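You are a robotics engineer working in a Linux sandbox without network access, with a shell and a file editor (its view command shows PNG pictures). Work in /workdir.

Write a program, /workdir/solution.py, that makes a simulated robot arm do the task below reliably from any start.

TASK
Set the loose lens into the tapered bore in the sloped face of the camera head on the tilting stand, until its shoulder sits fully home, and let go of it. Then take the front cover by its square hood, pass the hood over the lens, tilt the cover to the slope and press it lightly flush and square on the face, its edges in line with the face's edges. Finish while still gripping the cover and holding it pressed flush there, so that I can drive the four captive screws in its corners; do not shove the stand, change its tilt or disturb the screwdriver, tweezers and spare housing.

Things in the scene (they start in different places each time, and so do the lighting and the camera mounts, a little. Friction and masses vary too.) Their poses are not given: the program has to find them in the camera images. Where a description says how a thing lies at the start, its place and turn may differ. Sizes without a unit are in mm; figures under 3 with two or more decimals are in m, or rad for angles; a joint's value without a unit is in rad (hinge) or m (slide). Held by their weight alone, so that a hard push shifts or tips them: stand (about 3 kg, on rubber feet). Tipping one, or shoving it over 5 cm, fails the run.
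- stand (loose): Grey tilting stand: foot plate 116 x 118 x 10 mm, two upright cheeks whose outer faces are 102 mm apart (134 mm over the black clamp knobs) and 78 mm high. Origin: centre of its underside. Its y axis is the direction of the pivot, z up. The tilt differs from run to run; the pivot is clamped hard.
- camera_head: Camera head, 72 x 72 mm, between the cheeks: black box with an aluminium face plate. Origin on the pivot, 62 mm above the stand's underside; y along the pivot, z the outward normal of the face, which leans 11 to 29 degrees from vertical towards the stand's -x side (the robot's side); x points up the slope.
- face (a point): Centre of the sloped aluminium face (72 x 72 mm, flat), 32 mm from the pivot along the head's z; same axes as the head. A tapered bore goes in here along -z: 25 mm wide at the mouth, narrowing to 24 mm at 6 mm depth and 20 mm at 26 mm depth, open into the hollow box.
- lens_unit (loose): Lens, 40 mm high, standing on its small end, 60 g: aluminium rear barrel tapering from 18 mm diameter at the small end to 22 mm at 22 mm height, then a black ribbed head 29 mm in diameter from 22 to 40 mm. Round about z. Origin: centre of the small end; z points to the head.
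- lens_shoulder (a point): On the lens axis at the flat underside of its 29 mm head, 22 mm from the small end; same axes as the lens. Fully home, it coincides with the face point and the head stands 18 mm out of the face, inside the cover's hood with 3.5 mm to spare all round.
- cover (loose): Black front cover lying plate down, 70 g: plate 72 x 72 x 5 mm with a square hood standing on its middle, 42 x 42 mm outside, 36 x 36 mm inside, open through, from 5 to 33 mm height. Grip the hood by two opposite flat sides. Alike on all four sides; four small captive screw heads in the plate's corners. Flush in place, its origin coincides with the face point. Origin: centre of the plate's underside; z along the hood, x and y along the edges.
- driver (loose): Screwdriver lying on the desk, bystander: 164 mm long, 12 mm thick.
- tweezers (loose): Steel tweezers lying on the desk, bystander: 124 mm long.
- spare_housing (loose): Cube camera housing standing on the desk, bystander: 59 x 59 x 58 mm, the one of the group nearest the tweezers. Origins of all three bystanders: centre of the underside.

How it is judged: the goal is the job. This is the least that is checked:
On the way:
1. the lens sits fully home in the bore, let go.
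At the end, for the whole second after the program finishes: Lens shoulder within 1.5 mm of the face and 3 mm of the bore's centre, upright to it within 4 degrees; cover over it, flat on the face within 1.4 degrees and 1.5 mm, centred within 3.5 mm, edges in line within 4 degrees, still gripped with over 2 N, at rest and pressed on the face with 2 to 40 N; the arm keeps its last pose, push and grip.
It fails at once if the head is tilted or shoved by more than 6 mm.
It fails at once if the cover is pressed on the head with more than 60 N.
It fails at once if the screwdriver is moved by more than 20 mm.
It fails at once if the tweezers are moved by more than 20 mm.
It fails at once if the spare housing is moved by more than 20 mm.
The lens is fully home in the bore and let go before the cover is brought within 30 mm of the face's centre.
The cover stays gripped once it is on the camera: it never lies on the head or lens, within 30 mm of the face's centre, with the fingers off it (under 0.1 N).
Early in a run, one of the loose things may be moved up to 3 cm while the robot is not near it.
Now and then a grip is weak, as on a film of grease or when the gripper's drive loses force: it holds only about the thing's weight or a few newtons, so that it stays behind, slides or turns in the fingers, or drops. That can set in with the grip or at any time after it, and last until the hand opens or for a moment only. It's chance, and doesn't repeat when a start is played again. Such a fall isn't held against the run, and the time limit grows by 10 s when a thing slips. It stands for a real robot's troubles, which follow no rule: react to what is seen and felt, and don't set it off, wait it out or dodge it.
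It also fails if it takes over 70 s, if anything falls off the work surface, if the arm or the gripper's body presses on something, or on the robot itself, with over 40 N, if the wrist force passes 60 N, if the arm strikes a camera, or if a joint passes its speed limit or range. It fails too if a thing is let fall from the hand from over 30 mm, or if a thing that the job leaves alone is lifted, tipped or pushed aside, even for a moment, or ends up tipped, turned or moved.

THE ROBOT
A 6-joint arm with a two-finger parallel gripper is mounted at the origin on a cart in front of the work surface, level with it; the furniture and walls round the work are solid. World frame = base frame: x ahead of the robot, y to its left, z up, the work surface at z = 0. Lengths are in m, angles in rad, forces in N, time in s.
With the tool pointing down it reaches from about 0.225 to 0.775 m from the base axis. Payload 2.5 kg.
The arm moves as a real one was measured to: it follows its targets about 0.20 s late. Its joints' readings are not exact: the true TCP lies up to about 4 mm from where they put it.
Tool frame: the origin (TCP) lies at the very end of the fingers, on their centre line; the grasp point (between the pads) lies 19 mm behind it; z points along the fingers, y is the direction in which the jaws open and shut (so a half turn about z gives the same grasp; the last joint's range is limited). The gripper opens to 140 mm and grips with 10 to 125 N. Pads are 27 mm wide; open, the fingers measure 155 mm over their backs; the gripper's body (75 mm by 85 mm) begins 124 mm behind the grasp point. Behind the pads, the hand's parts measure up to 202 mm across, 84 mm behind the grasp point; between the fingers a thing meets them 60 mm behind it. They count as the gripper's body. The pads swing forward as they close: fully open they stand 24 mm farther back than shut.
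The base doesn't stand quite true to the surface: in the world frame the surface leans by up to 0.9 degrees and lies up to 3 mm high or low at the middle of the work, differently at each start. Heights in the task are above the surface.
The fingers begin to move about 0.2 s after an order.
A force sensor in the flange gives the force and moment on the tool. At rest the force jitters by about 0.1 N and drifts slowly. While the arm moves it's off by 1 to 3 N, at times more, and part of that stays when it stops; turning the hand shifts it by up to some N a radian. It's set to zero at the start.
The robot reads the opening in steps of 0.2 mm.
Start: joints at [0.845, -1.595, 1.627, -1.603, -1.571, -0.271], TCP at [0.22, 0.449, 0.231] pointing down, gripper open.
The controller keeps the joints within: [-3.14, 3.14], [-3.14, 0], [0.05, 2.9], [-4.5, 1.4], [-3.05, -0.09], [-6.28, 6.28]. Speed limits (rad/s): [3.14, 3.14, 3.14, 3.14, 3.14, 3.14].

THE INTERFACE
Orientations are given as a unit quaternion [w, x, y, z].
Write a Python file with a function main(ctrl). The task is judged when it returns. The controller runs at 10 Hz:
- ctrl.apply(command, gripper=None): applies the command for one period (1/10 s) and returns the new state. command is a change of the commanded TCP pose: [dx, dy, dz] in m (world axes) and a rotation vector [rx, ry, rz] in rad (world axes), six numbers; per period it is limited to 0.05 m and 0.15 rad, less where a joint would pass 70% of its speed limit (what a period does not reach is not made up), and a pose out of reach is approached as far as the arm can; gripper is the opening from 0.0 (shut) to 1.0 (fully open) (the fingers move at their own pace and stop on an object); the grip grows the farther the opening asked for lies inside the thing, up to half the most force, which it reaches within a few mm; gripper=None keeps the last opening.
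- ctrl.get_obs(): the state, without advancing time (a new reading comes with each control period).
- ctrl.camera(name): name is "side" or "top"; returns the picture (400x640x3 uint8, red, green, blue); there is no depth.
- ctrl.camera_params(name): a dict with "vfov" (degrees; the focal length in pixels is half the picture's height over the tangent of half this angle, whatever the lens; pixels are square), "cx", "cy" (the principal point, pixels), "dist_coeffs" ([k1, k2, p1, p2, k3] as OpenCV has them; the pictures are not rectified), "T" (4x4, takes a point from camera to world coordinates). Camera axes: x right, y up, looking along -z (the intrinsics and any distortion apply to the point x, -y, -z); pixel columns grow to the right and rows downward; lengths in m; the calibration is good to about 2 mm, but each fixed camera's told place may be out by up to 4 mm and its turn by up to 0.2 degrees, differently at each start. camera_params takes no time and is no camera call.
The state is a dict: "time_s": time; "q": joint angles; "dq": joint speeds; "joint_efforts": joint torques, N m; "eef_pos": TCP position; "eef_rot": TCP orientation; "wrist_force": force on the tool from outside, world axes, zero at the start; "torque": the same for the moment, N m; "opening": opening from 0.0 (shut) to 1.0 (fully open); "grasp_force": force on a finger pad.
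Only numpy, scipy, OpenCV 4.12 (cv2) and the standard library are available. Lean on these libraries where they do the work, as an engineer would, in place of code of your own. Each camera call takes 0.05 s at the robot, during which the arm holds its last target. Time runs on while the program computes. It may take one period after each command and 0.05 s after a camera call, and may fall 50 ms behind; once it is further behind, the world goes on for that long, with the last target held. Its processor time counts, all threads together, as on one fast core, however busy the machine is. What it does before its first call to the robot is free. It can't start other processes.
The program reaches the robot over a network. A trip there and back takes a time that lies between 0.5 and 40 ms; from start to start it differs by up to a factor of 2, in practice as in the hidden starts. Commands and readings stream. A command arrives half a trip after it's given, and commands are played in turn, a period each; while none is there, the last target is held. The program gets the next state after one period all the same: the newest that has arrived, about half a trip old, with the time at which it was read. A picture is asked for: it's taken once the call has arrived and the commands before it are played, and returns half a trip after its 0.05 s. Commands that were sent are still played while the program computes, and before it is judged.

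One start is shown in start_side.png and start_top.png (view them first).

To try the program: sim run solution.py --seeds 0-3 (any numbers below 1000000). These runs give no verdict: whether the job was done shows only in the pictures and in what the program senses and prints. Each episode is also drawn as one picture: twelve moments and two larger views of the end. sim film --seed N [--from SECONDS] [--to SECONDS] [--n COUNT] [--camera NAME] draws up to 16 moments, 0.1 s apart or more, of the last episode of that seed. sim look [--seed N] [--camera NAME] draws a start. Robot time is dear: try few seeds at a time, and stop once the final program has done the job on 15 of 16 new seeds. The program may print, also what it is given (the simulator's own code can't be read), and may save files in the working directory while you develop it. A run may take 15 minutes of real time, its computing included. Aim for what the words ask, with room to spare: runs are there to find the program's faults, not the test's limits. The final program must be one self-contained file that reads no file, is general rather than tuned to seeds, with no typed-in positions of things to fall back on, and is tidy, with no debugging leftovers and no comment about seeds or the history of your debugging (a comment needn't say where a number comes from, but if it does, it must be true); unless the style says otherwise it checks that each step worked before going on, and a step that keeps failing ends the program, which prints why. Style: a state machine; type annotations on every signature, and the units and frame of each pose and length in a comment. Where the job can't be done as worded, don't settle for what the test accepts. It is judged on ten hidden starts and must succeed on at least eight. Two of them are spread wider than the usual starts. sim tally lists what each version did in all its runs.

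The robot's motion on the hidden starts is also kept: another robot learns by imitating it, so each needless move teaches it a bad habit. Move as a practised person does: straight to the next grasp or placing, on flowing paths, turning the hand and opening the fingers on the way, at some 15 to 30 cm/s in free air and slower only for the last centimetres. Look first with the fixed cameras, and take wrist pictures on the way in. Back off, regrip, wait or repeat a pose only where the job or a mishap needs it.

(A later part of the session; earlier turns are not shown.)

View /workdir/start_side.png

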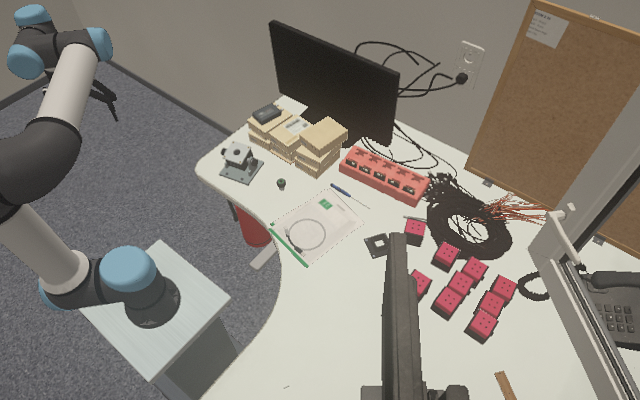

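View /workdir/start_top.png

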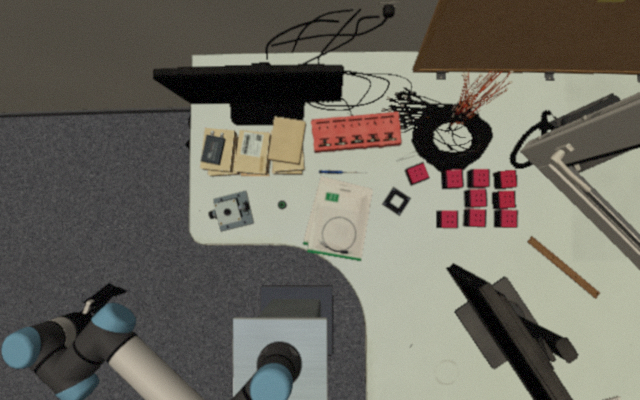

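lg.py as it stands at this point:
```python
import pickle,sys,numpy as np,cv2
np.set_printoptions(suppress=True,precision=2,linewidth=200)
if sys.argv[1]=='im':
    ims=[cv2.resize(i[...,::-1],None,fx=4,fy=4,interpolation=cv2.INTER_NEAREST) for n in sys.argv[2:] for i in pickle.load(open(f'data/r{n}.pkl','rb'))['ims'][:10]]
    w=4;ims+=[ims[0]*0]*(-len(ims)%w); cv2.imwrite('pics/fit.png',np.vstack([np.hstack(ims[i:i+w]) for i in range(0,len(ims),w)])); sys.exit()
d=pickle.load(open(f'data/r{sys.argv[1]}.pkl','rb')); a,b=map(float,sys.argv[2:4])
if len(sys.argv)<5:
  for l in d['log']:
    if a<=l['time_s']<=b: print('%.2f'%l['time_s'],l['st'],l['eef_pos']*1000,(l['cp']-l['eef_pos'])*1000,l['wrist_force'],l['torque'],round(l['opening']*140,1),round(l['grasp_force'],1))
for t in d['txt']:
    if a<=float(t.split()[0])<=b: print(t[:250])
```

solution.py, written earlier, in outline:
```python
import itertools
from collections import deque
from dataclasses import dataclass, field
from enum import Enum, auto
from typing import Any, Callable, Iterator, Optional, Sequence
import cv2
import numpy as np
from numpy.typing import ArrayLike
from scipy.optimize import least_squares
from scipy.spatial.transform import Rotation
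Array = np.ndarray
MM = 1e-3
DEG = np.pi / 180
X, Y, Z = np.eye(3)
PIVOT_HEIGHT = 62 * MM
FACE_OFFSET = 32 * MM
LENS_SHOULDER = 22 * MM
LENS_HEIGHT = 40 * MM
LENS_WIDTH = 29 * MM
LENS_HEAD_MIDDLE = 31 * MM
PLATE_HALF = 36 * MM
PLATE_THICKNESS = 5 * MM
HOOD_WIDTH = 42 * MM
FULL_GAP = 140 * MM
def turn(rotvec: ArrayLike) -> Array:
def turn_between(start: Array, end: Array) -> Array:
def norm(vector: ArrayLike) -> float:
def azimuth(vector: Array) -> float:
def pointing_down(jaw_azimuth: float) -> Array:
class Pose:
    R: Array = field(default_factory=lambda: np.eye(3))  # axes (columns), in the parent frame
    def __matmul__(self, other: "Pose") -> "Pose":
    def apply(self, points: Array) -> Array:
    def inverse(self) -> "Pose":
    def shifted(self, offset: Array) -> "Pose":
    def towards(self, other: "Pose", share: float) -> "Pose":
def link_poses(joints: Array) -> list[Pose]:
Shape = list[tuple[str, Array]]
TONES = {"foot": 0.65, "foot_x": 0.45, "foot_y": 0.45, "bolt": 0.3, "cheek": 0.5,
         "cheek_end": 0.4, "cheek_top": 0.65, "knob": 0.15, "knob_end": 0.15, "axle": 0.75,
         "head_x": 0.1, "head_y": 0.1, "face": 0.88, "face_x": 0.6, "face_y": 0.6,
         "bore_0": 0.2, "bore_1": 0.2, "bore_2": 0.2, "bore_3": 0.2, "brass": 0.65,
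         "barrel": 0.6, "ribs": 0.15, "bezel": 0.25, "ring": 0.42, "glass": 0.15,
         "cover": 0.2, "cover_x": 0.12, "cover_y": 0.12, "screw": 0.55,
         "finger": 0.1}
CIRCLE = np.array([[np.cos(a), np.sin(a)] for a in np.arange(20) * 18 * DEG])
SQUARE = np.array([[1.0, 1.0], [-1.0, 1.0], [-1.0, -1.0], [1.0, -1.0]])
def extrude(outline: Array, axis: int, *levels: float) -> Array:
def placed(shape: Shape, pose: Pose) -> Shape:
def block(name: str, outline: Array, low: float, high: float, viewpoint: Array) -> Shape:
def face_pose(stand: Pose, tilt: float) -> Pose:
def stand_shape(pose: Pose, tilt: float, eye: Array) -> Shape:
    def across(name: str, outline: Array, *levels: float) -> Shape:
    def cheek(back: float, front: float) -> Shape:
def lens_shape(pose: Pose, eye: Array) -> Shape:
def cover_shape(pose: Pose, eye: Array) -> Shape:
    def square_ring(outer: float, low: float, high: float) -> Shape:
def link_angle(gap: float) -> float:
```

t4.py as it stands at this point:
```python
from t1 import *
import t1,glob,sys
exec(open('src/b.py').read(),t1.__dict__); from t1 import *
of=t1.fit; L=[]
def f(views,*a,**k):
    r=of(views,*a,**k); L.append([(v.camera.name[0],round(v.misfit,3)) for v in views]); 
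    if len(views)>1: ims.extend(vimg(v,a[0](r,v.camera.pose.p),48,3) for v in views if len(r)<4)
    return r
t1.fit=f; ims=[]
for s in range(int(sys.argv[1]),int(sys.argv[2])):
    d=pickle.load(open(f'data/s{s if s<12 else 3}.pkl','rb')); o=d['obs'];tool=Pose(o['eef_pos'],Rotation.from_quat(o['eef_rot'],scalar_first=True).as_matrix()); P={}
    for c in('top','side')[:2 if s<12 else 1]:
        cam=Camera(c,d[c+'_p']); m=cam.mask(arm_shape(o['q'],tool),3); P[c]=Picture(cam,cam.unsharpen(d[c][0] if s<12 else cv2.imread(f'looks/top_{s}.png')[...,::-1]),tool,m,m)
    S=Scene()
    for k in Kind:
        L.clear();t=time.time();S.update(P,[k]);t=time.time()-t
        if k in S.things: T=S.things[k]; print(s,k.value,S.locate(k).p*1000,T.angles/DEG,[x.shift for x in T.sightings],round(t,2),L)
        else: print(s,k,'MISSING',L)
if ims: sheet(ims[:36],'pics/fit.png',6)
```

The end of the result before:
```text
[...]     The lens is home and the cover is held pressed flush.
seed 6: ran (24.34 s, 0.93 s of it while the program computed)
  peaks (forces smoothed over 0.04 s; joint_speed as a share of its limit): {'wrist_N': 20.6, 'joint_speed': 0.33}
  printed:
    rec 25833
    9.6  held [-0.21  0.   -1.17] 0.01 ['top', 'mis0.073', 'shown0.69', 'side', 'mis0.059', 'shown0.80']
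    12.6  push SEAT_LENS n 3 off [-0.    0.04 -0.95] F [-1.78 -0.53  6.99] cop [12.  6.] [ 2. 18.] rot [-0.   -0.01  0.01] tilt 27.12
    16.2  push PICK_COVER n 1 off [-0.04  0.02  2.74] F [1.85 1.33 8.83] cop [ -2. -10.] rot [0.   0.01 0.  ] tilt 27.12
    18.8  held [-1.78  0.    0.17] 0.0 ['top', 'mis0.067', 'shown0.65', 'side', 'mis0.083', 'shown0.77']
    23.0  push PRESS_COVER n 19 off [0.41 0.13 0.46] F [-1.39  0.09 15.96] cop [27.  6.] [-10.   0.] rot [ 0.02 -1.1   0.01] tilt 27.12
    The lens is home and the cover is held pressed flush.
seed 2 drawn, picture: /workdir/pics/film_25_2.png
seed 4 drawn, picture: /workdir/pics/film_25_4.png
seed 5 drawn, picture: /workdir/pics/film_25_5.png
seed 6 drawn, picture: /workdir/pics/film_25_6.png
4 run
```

```bash
cd /workdir; sed -i 's/S.update(P,\[k\])/S.update(P,[k],True)/' t4.py; python3 lg.py 81467 0 19 t | grep -v bear; python3 lg.py 90461 0 30 t; python3 lg.py 90461 8.5 13.4 | cut -c1-130|awk 'NR%2' | head -25;  python3 lg.py im 81467 90461
```

View /workdir/pics/fit.png

```text
0.0 SURVEY
0.1  fit  [-62.24 345.7 ] top sh[-0.35  0.43] ex[0. 0.] d5.00 sd[0.01 0.01] mis0.041 shown1.00
0.1  fit  [] side sh[0.81 0.82] ex[0. 0.] d5.00 sd[0.01 0.01] mis0.061 shown1.00
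0.1  fit  [-59.24 373.07  -4.11  13.81] top sh[-0.43  0.45] ex[0. 0.] d5.00 sd[0.01 0.01] mis0.038 shown1.00 side sh[0.65 0.74] ex[0. 0.] d5.00 sd[0.01 0.01] mis0.044 shown1.00
0.1  fit  [] top sh[-0.07 -0.19] ex[0. 0.] d5.00 sd[0.03 0.03] mis0.040 shown1.00
0.1  fit  [] side sh[1.73 0.78] ex[0. 0.] d5.00 sd[0.05 0.06] mis0.101 shown1.00
0.1  fit  [] top sh[-0.07 -0.21] ex[0. 0.] d5.00 sd[0.04 0.03] mis0.039 shown1.00 side sh[1.72 0.5 ] ex[0. 0.] d5.00 sd[0.05 0.06] mis0.082 shown1.00
0.1  fit  [522.48] top sh[0.22 0.13] ex[0. 0.] d5.00 sd[0.02 0.02] mis0.042 shown1.00
0.1  fit  [] side sh[2.4  0.37] ex[0. 0.] d5.00 sd[0.01 0.01] mis0.053 shown1.00
0.1  fit  [526.63] top sh[0.23 0.13] ex[0. 0.] d5.00 sd[0.02 0.02] mis0.043 shown1.00 side sh[2.42 0.38] ex[0. 0.] d5.00 sd[0.01 0.01] mis0.050 shown1.00
0.1 PICK_LENS
3.7  cap [array([-1.38,  1.56])]
3.7  fit hand [0.23] side sh[0.16 1.63] ex[0.06 0.5 ] d0.85 sd[0.02 0.03] mis0.051 shown0.28
5.2 CARRY_LENS
7.2 SEAT_LENS
7.4  MOVED Kind.LENS top
7.4  fit hand [ 0.2  -1.08 -0.95 13.02] top sh[-0.7   1.13] ex[-0.65  1.36] d0.63 sd[0.04 0.04] mis0.087 shown0.53 side sh[0.17 1.5 ] ex[0.01 1.49] d0.47 sd[0.03 0.03] mis0.079 shown0.53
7.4  fit hand [ 0.38 -0.89 -0.69  0.23] top sh[-0.71  1.15] ex[-0.65  1.36] d0.63 sd[0.04 0.04] mis0.087 shown0.53 side sh[0.19 1.49] ex[0.01 1.49] d0.47 sd[0.03 0.03] mis0.078 shown0.53
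7.4  held [-0.88  0.   -0.69] 0.01 ['top', 'mis0.087', 'shown0.53', 'side', 'mis0.078', 'shown0.53']
10.2  push SEAT_LENS n 4 off [ 0.13 -0.01  0.48] F [-2.88 -0.6   7.78] cop [21. 10.] [24.  4.] rot [ 0.   -0.03  0.  ] tilt 20.6
10.8 PICK_COVER
13.3  fit home [] top sh[-0.1   1.24] ex[-0.43  0.45] d5.00 sd[0.06 0.06] mis0.073 shown1.00
13.3  fit home [] side sh[0.11 1.28] ex[0.65 0.74] d5.00 sd[0.04 0.04] mis0.084 shown1.00
13.3  home True
13.3  cap [array([-1.97,  1.15])]
13.3  fit hand [-0.13] side sh[0.12 1.12] ex[0.42 1.2 ] d0.58 sd[0.04 0.14] mis0.191 shown0.20
14.7  push PICK_COVER n 1 off [ 0.12 -0.27  4.09] F [ 3.04  2.6  13.2 ] cop [-15. -25.] rot [-0.04 -0.02  0.01] tilt 20.6
15.2 CARRY_COVER
18.2 PRESS_COVER
18.4  MOVED Kind.COVER top
18.4  fit hand [ 1.05 -3.44 -0.66  4.48] top sh[-0.73  0.96] ex[-0.71  1.13] d0.21 sd[0.04 0.04] mis0.074 shown0.51 side sh[0.27 1.74] ex[0.17 1.5 ] d0.20 sd[0.03 0.03] mis0.068 shown0.68
18.4  fit hand [ 0.69 -3.21 -0.81  0.77] top sh[-0.66  0.95] ex[-0.71  1.13] d0.21 sd[0.04 0.04] mis0.074 shown0.51 side sh[0.32 1.79] ex[0.17 1.5 ] d0.20 sd[0.02 0.03] mis0.066 shown0.67
18.4  held [-3.2   0.   -0.81] 0.04 ['top', 'mis0.074', 'shown0.51', 'side', 'mis0.066', 'shown0.67']
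0.0 SURVEY
0.1  fit  [ 36.86 243.05] top sh[-0.04  0.51] ex[0. 0.] d5.00 sd[0.01 0.02] mis0.045 shown1.00
0.1  fit  [] side sh[-1.12 -0.11] ex[0. 0.] d5.00 sd[0.01 0.01] mis0.056 shown1.00
0.1  fit  [ 37.07 223.72   8.87   1.09] top sh[0.03 0.33] ex[0. 0.] d5.00 sd[0.01 0.01] mis0.039 shown1.00 side sh[-0.99 -0.22] ex[0. 0.] d5.00 sd[0.01 0.01] mis0.045 shown1.00
0.1  fit  [] top sh[ 0.15 -0.13] ex[0. 0.] d5.00 sd[0.04 0.04] mis0.041 shown1.00
0.1  fit  [] side sh[-0.29 -0.06] ex[0. 0.] d5.00 sd[0.04 0.04] mis0.084 shown1.00
0.1  fit  [] top sh[ 0.15 -0.14] ex[0. 0.] d5.00 sd[0.04 0.04] mis0.041 shown1.00 side sh[-0.3  -0.08] ex[0. 0.] d5.00 sd[0.04 0.05] mis0.083 shown1.00
0.1  fit  [253.47] top sh[0.23 0.18] ex[0. 0.] d5.00 sd[0.02 0.02] mis0.042 shown1.00
0.1  fit  [] side sh[-0.09  0.9 ] ex[0. 0.] d5.00 sd[0.05 0.04] mis0.111 shown1.00
0.1  fit  [250.97] top sh[0.23 0.19] ex[0. 0.] d5.00 sd[0.02 0.02] mis0.043 shown1.00
0.1 PICK_LENS
2.5  MOVED Kind.LENS top
2.5  fit  [] top sh[0.19 0.04] ex[0. 0.] d5.00 sd[0.04 0.04] mis0.044 shown1.00
2.5  fit  [] top sh[0.21 0.08] ex[0. 0.] d5.00 sd[0.04 0.04] mis0.043 shown1.00
3.7  cap [array([-0.08,  0.19])]
3.7  fit hand [0.58] side sh[-0.8   0.47] ex[-0.62 -0.14] d0.86 sd[0.05 0.09] mis0.090 shown0.20
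5.2 CARRY_LENS
7.4 SEAT_LENS
7.5  MOVED Kind.LENS top
7.5  fit hand [-0.24 -0.42 -0.23 88.63] top sh[0.07 0.15] ex[0.13 0.28] d0.69 sd[0.04 0.04] mis0.059 shown0.41 side sh[-0.74  0.37] ex[-0.83  0.24] d0.57 sd[0.04 0.04] mis0.054 shown0.36
7.5  fit hand [-0.18  0.15  0.12  1.81] top sh[0.06 0.13] ex[0.13 0.28] d0.69 sd[0.05 0.05] mis0.061 shown0.41 side sh[-0.74  0.38] ex[-0.83  0.24] d0.57 sd[0.04 0.04] mis0.055 shown0.37
7.5  held [0.21 0.   0.12] 0.1 ['top', 'mis0.061', 'shown0.41', 'side', 'mis0.055', 'shown0.37']
12.8   bear [ 0.15 -0.03 -3.14] [-1.29 -0.42  6.99] [15. 15.] [-0.01 -0.03 -0.  ]
12.9   bear [ 0.21 -0.01 -3.12] [-0.44 -0.03  4.49] [ 3. -8.] [-0.   -0.04  0.  ]
13.3   bear [ 0.14 -0.01 -3.09] [-0.54 -0.04  4.13] [23.  1.] [-0.   -0.03 -0.  ]
13.3  push SEAT_LENS n 3 off [ 0.14 -0.01 -3.09] F [-0.54 -0.04  4.13] cop [ 3. -8.] [23.  1.] rot [-0.   -0.03 -0.  ] tilt 12.78
13.9 PICK_COVER
16.7  fit home [] top sh[0.2  0.42] ex[0.03 0.33] d5.00 sd[0.06 0.06] mis0.066 shown1.00
16.7  home True
16.7  cap [array([ 0.88, -0.82])]
16.7  fit hand [-0.38] side sh[-1.07  0.46] ex[-0.52  0.38] d0.60 sd[0.05 0.11] mis0.047 shown0.09
18.6   bear [ 0.04 -0.1  -0.25] [0.28 1.35 5.79] [23. -6.] [-0.02 -0.02  0.  ]
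18.6  push PICK_COVER n 1 off [ 0.1  -0.09 -0.23] F [0.28 1.35 5.79] cop [23. -6.] rot [-0.02 -0.02  0.  ] tilt 12.78
19.1 CARRY_COVER
22.3 PRESS_COVER
22.4  MOVED Kind.COVER top
22.4  fit hand [-0.49 -3.67  4.91 25.94] top sh[0.22 0.02] ex[0.06 0.14] d0.21 sd[0.08 0.04] mis0.078 shown0.43 side sh[-0.67  0.58] ex[-0.75  0.36] d0.21 sd[0.05 0.06] mis0.091 shown0.56
22.4  fit hand [-0.77 -4.54  1.63  0.52] top sh[ 0.18 -0.16] ex[0.06 0.14] d0.21 sd[0.09 0.04] mis0.076 shown0.43 side sh[-0.7   0.84] ex[-0.75  0.36] d0.21 sd[0.06 0.07] mis0.126 shown0.55
22.4  held [-4.53  0.    1.63] 0.03 ['top', 'mis0.076', 'shown0.43', 'side', 'mis0.126', 'shown0.55']
24.1   bear [-0.   -0.    5.86] [-2.86  0.49 15.76] [-15. -25.] [-0.01 -0.05  0.  ]
24.2   bear [ 0.84 -0.09  5.3 ] [-4.25  0.71 29.47] [-21. -32.] [-0.03 -0.18 -0.  ]
24.3   bear [ 0.94 -0.14  5.57] [-2.63 -0.31 21.23] [-21. -33.] [-0.09 -0.18 -0.  ]
24.4   bear [ 0.83 -0.17  5.9 ] [ 0.96 -1.18 10.98] [-20. -29.] [-0.21 -0.14 -0.  ]
24.5   bear [ 0.59 -0.15  5.95] [ 1.2  -0.78  7.25] [ -4. -24.] [-0.36 -0.07 -0.01]
24.8   bear [ 0.44 -0.03  5.73] [ 1.42 -0.    6.8 ] [-18. -34.] [-0.74  0.02 -0.  ]
24.9   bear [ 0.46 -0.02  5.65] [0.56 0.37 7.94] [ -1. -40.] [-0.78  0.02 -0.  ]
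25.0   bear [ 0.52 -0.02  5.55] [0.23 0.59 9.61] [-13. -35.] [-0.87  0.03 -0.  ]
25.1   bear [0.53 0.04 5.42] [-0.3   0.87 11.07] [-12. -36.] [-1.01  0.04 -0.  ]
25.2   bear [0.51 0.07 5.21] [-0.61  0.72 11.86] [-16. -26.] [-1.19  0.06 -0.  ]
25.3   bear [0.56 0.12 5.11] [-1.56  1.12 12.86] [ -2. -33.] [-1.37  0.06  0.  ]
25.4   bear [0.54 0.15 4.99] [-2.3   1.11 14.9 ] [  2. -27.] [-1.55  0.09  0.  ]
25.5   bear [0.53 0.19 4.91] [-3.27  0.7  17.  ] [ -1. -18.] [-1.72  0.1   0.01]
25.6   bear [0.57 0.13 4.92] [-3.87  0.04 18.85] [-1. -6.] [-1.89  0.09  0.  ]
25.7   bear [0.57 0.19 4.92] [-3.3  -0.43 18.87] [-9.  1.] [-2.02  0.09  0.  ]
25.8   bear [0.54 0.12 4.92] [-2.79 -0.21 16.96] [-0. -2.] [-2.02  0.09  0.  ]
25.9   bear [0.49 0.15 4.94] [-1.54 -0.21 14.57] [ 1. -2.] [-1.97  0.1   0.  ]
26.0   bear [0.46 0.15 4.96] [-0.61  0.15 12.76] [ 5. -9.] [-1.95  0.1  -0.  ]
26.1   bear [0.45 0.14 4.99] [ 0.05 -0.06 11.47] [ 5. -3.] [-1.94  0.1  -0.  ]
26.1  push PRESS_COVER n 19 off [0.45 0.14 4.99] F [ 0.05 -0.06 11.47] cop [-21. -32.] [ 5. -3.] rot [-1.94  0.1  -0.  ] tilt 12.78
26.1 things ('stand', array([475.28, 164.19,  -0.  ]), array([ 2.12, 12.82,  0.51,  0.06])) ('lens', array([591.22, -87.01,   0.  ]), array([], dtype=float64)) ('cover', array([ 577.36, -392.93,    0.  ]), array([14.38]))
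8.57 SEAT_LENS [462.37 161.78 119.99] [ 0.71  0.06 -2.89] [-3.14 -2.45 -1.22] [-0.16  0.67 -0.1 ] 26.7 22.9
8.77 SEAT_LENS [463.01 161.83 117.07] [ 0.73  0.06 -2.9 ] [-3.25 -2.21 -1.22] [-0.18  0.69 -0.11] 26.7 22.9
8.97 SEAT_LENS [463.66 161.91 114.12] [ 0.74  0.04 -2.87] [-3.66 -2.58 -1.09] [-0.18  0.69 -0.1 ] 26.7 22.9
9.17 SEAT_LENS [464.36 161.94 111.24] [ 0.7   0.06 -2.92] [-3.58 -2.11 -0.57] [-0.19  0.68 -0.1 ] 26.7 22.9
9.37 SEAT_LENS [465.02 161.99 108.31] [ 0.71  0.05 -2.91] [-3.52 -2.35 -0.78] [-0.19  0.69 -0.11] 26.7 22.9
9.57 SEAT_LENS [465.63 162.   105.48] [ 0.49  0.08 -1.83] [-3.56 -2.46 -1.1 ] [-0.19  0.7  -0.11] 26.7 22.9
9.77 SEAT_LENS [466.05 162.07 103.72] [ 0.34  0.02 -1.24] [-3.46 -2.57 -1.03] [-0.18  0.69 -0.1 ] 26.7 22.9
9.97 SEAT_LENS [466.34 162.08 102.44] [ 0.31  0.03 -1.14] [-4.92 -2.62  1.55] [-0.16  0.95 -0.1 ] 26.7 23.1
10.17 SEAT_LENS [466.51 162.04 101.95] [-0.05  0.06  0.18] [-4.18 -2.8   0.16] [-0.26  0.81 -0.12] 26.7 22.8
10.37 SEAT_LENS [466.53 162.08 101.89] [ 0.19  0.04 -0.93] [-4.88 -2.82  1.47] [-0.26  1.01 -0.11] 26.7 22.9
10.57 SEAT_LENS [466.63 162.07 101.49] [-0.04  0.05  0.07] [-4.55 -2.59  1.04] [-0.28  0.89 -0.13] 26.7 23.0
10.77 SEAT_LENS [466.59 162.04 101.5 ] [ 0.15  0.09 -0.6 ] [-4.1  -2.61  0.37] [-0.28  0.8  -0.12] 26.7 22.9
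10.97 SEAT_LENS [466.75 162.07 100.94] [-0.05  0.05  0.12] [-4.84 -2.84  1.56] [-0.34  0.97 -0.14] 26.7 22.9
11.17 SEAT_LENS [466.73 162.09 100.92] [ 0.01  0.03 -0.03] [-3.54 -2.4  -0.54] [-0.23  0.66 -0.11] 26.7 22.7
11.37 SEAT_LENS [466.82 162.06 100.77] [ 0.19  0.08 -1.05] [-5.05 -2.87  1.52] [-0.31  0.99 -0.13] 26.7 23.0
11.57 SEAT_LENS [466.93 162.05 100.32] [-0.08  0.08  0.12] [-4.15 -2.73  0.3 ] [-0.3   0.81 -0.13] 26.7 22.9
11.77 SEAT_LENS [466.95 162.07 100.27] [ 0.16  0.08 -1.  ] [-5.3  -2.47  1.74] [-0.3   1.   -0.13] 26.7 23.0
11.97 SEAT_LENS [467.03 162.09  99.84] [-0.09  0.05  0.1 ] [-4.44 -2.87  0.61] [-0.29  0.82 -0.14] 26.9 22.8
12.17 SEAT_LENS [466.99 162.1   99.89] [ 0.1   0.05 -0.63] [-3.69 -2.6  -0.26] [-0.22  0.68 -0.13] 26.9 22.7
12.37 SEAT_LENS [467.15 162.12  99.34] [-0.1   0.03  0.12] [-4.95 -2.96  1.66] [-0.3   0.95 -0.14] 26.9 23.2
12.57 SEAT_LENS [467.13 162.08  99.33] [ 0.06  0.08 -0.54] [-3.78 -2.55 -0.49] [-0.23  0.67 -0.13] 26.9 22.9
12.77 SEAT_LENS [467.33 162.13  98.95] [-0.19  0.02  0.01] [-6.29 -3.07  5.17] [-0.23  1.05 -0.13] 26.9 23.4
12.97 SEAT_LENS [467.35 162.16  99.05] [-0.21 -0.02 -0.17] [-3.87 -2.48  1.03] [-0.16  0.57 -0.1 ] 26.9 21.5
13.17 SEAT_LENS [467.29 162.14  99.03] [-0.11  0.   -0.32] [-4.13 -2.42  1.63] [-0.16  0.63 -0.11] 26.9 21.7
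13.37 SEAT_LENS [467.33 162.15  98.98] [-0.14 -0.   -0.35] [-5.4  -2.78  3.72] [-0.21  0.96 -0.11] 26.9 22.6
```

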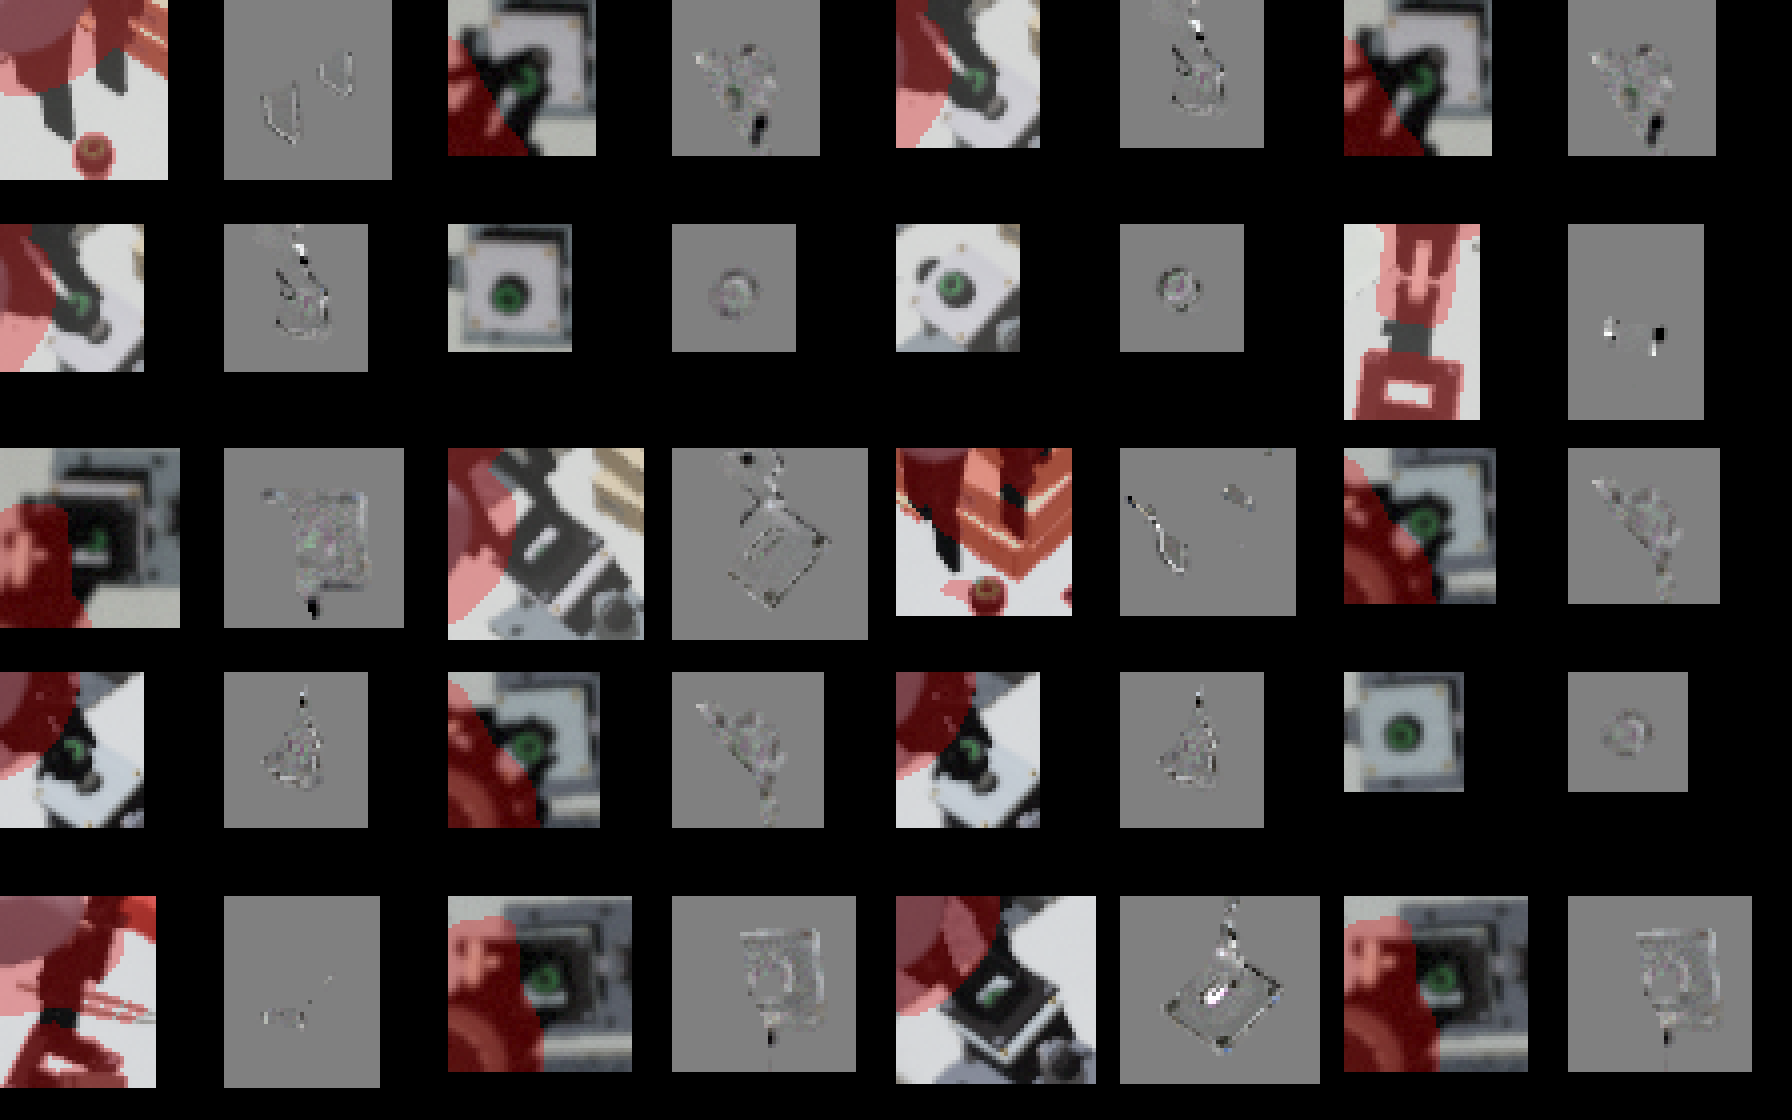

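```bash
cd /workdir; export OMP_NUM_THREADS=1 OPENBLAS_NUM_THREADS=1; cat > an.py <<'E'
from solution import *
import pickle,glob,re,sys
np.set_printoptions(suppress=True,precision=2,linewidth=200)
def pic(d,f):
    cam=Camera(f[0],d['p'][f[0]]);o=f[1];tool=Pose(o['eef_pos'],Rotation.from_quat(o['eef_rot'],scalar_first=True).as_matrix())
    m=cam.mask(arm_shape(o['q'],tool),4); return Picture(cam,cam.unsharpen(f[2]),tool,m,m|cam.mask(hand_shape(tool,o['opening']*.14,[],cam.pose.p),5))
A=[];B=[]
for fn in sorted(glob.glob('data/r*.pkl')):
    d=pickle.load(open(fn,'rb'))
    g=[(round(l['time_s'],1),l['st'],round(l['grasp_force']),round(l['opening']*140,1)) for l in d['log'] if l['st'][:5] in('CARRY','PRESS') and l['grasp_force']<55]
    if g: print(fn,'WEAK',g[:3],g[-8:])
    t=[re.search(r'top sh\[(.*?)\]',t) for t in d['txt'] if 'fit hand' in t]; t=[np.array(m[1].split(),float) for m in t if m]
    if not t: continue
    sh=np.mean(t,0)
    for f in d['frames'][2:]:
        if f[0]=='top' and abs(f[1]['eef_rot'][[0,3]]).max()<.01 and norm(f[1]['dq'])<.12:
            S=Scene();p=pic(d,f);S.see_wrist(p)
            if S.hand_sightings:
                h=S.hand_sightings[0]; L=link_poses(f[1]['q']); rad=L[3].R[:,2]; tan=np.cross(Z,rad); k=(h.point-p.camera.pose.p); k/=-k[2]
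                A.append(p.camera.slopes(h.point)@np.c_[rad,tan,Z,rad*(k@tan)]*MM);B.append(h.shift-sh*1.1)
    if len(sys.argv)>1:
      S=Scene();S.update({f[0]:pic(d,f) for f in d['frames'][:2]},[Kind.STAND],True); T=S.things[Kind.STAND]
      tt=[float(t.split()[0]) for t in d['txt'] if 'home True' in t]
      if tt:
        P=[pic(d,f) for f in d['frames'] if abs(f[1]['time_s']-tt[0])<.2]; F=face_pose(T.drawn,T.angles[1])
        m=lambda x,eye:stand_shape(T.drawn,T.angles[1],eye)+lens_shape(F@Pose(x[:3],turn(x[3]*Y))@Pose(-.022*Z),eye)[1:]
        V=[View(p.camera,p.image,p.behind_robot,T.shape(p.camera)) for p in P]
        for v,s in zip(V,T.sightings): v.shift=s.shift
        x=fit(V,m,[0]*4,[.0007]*3+[.03],[.003,.003,.001,.03],10); print(fn,T.angles[1]/DEG,x[:3]*1000,x[3]/DEG,[round(float(v.shown),2) for v in V])
A=np.vstack(A);B=np.concatenate(B);print(len(B),np.sqrt((B**2).mean()))
for c in([2],[0,1,2],[0,1,2,3]): x=np.linalg.lstsq(A[:,c],B)[0];print(c,x,(A[:,c]@x-B).std())
E
python3 an.py 1
```

```text
data/r25268.pkl 24.55865984499665 [-3.38 -0.08 -1.95] 2.57430061200915 [1.0, 0.26]
data/r25833.pkl 28.10822446742174 [-1.67  0.09  0.45] 3.681272179008083 [0.95, 0.02]
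data/r33787.pkl 13.60280552973048 [-0.53 -1.44  0.5 ] 2.5875858862110994 [1.0, 0.66]
data/r51877.pkl 21.20518302427745 [-1.88 -0.66  0.35] 0.40872873080867095 [0.68, 0.61]
data/r81467.pkl 21.37549942762508 [-2.65 -0.54  0.47] 2.0464267162510232 [1.0, 0.85]
data/r90461.pkl WEAK [(5.3, 'CARRY_LENS', 24, 26.7), (5.4, 'CARRY_LENS', 23, 26.7), (5.5, 'CARRY_LENS', 23, 26.7)] [(6.8, 'CARRY_LENS', 23, 26.7), (6.9, 'CARRY_LENS', 23, 26.7), (7.0, 'CARRY_LENS', 23, 26.7), (7.1, 'CARRY_LENS', 23, 26.7), (7.2, 'CARRY_LENS', 23, 26.7), (7.3, 'CARRY_LENS', 23, 26.7), (7.4, 'CARRY_LENS', 23, 26.7), (20.7, 'CARRY_COVER', 7, 41.8)]
data/r90461.pkl 12.818416904120111 [-0.56 -0.4  -1.06] 1.7582921919386936 [1.0, 0.0]
42 0.7419881472396297
[2] [-3.37] 0.5425525775062203
[0, 1, 2] [-0.73  1.79 -1.43] 0.4051391189376725
[0, 1, 2, 3] [-0.65  1.78 -2.08 -1.64] 0.4003375427848994
```

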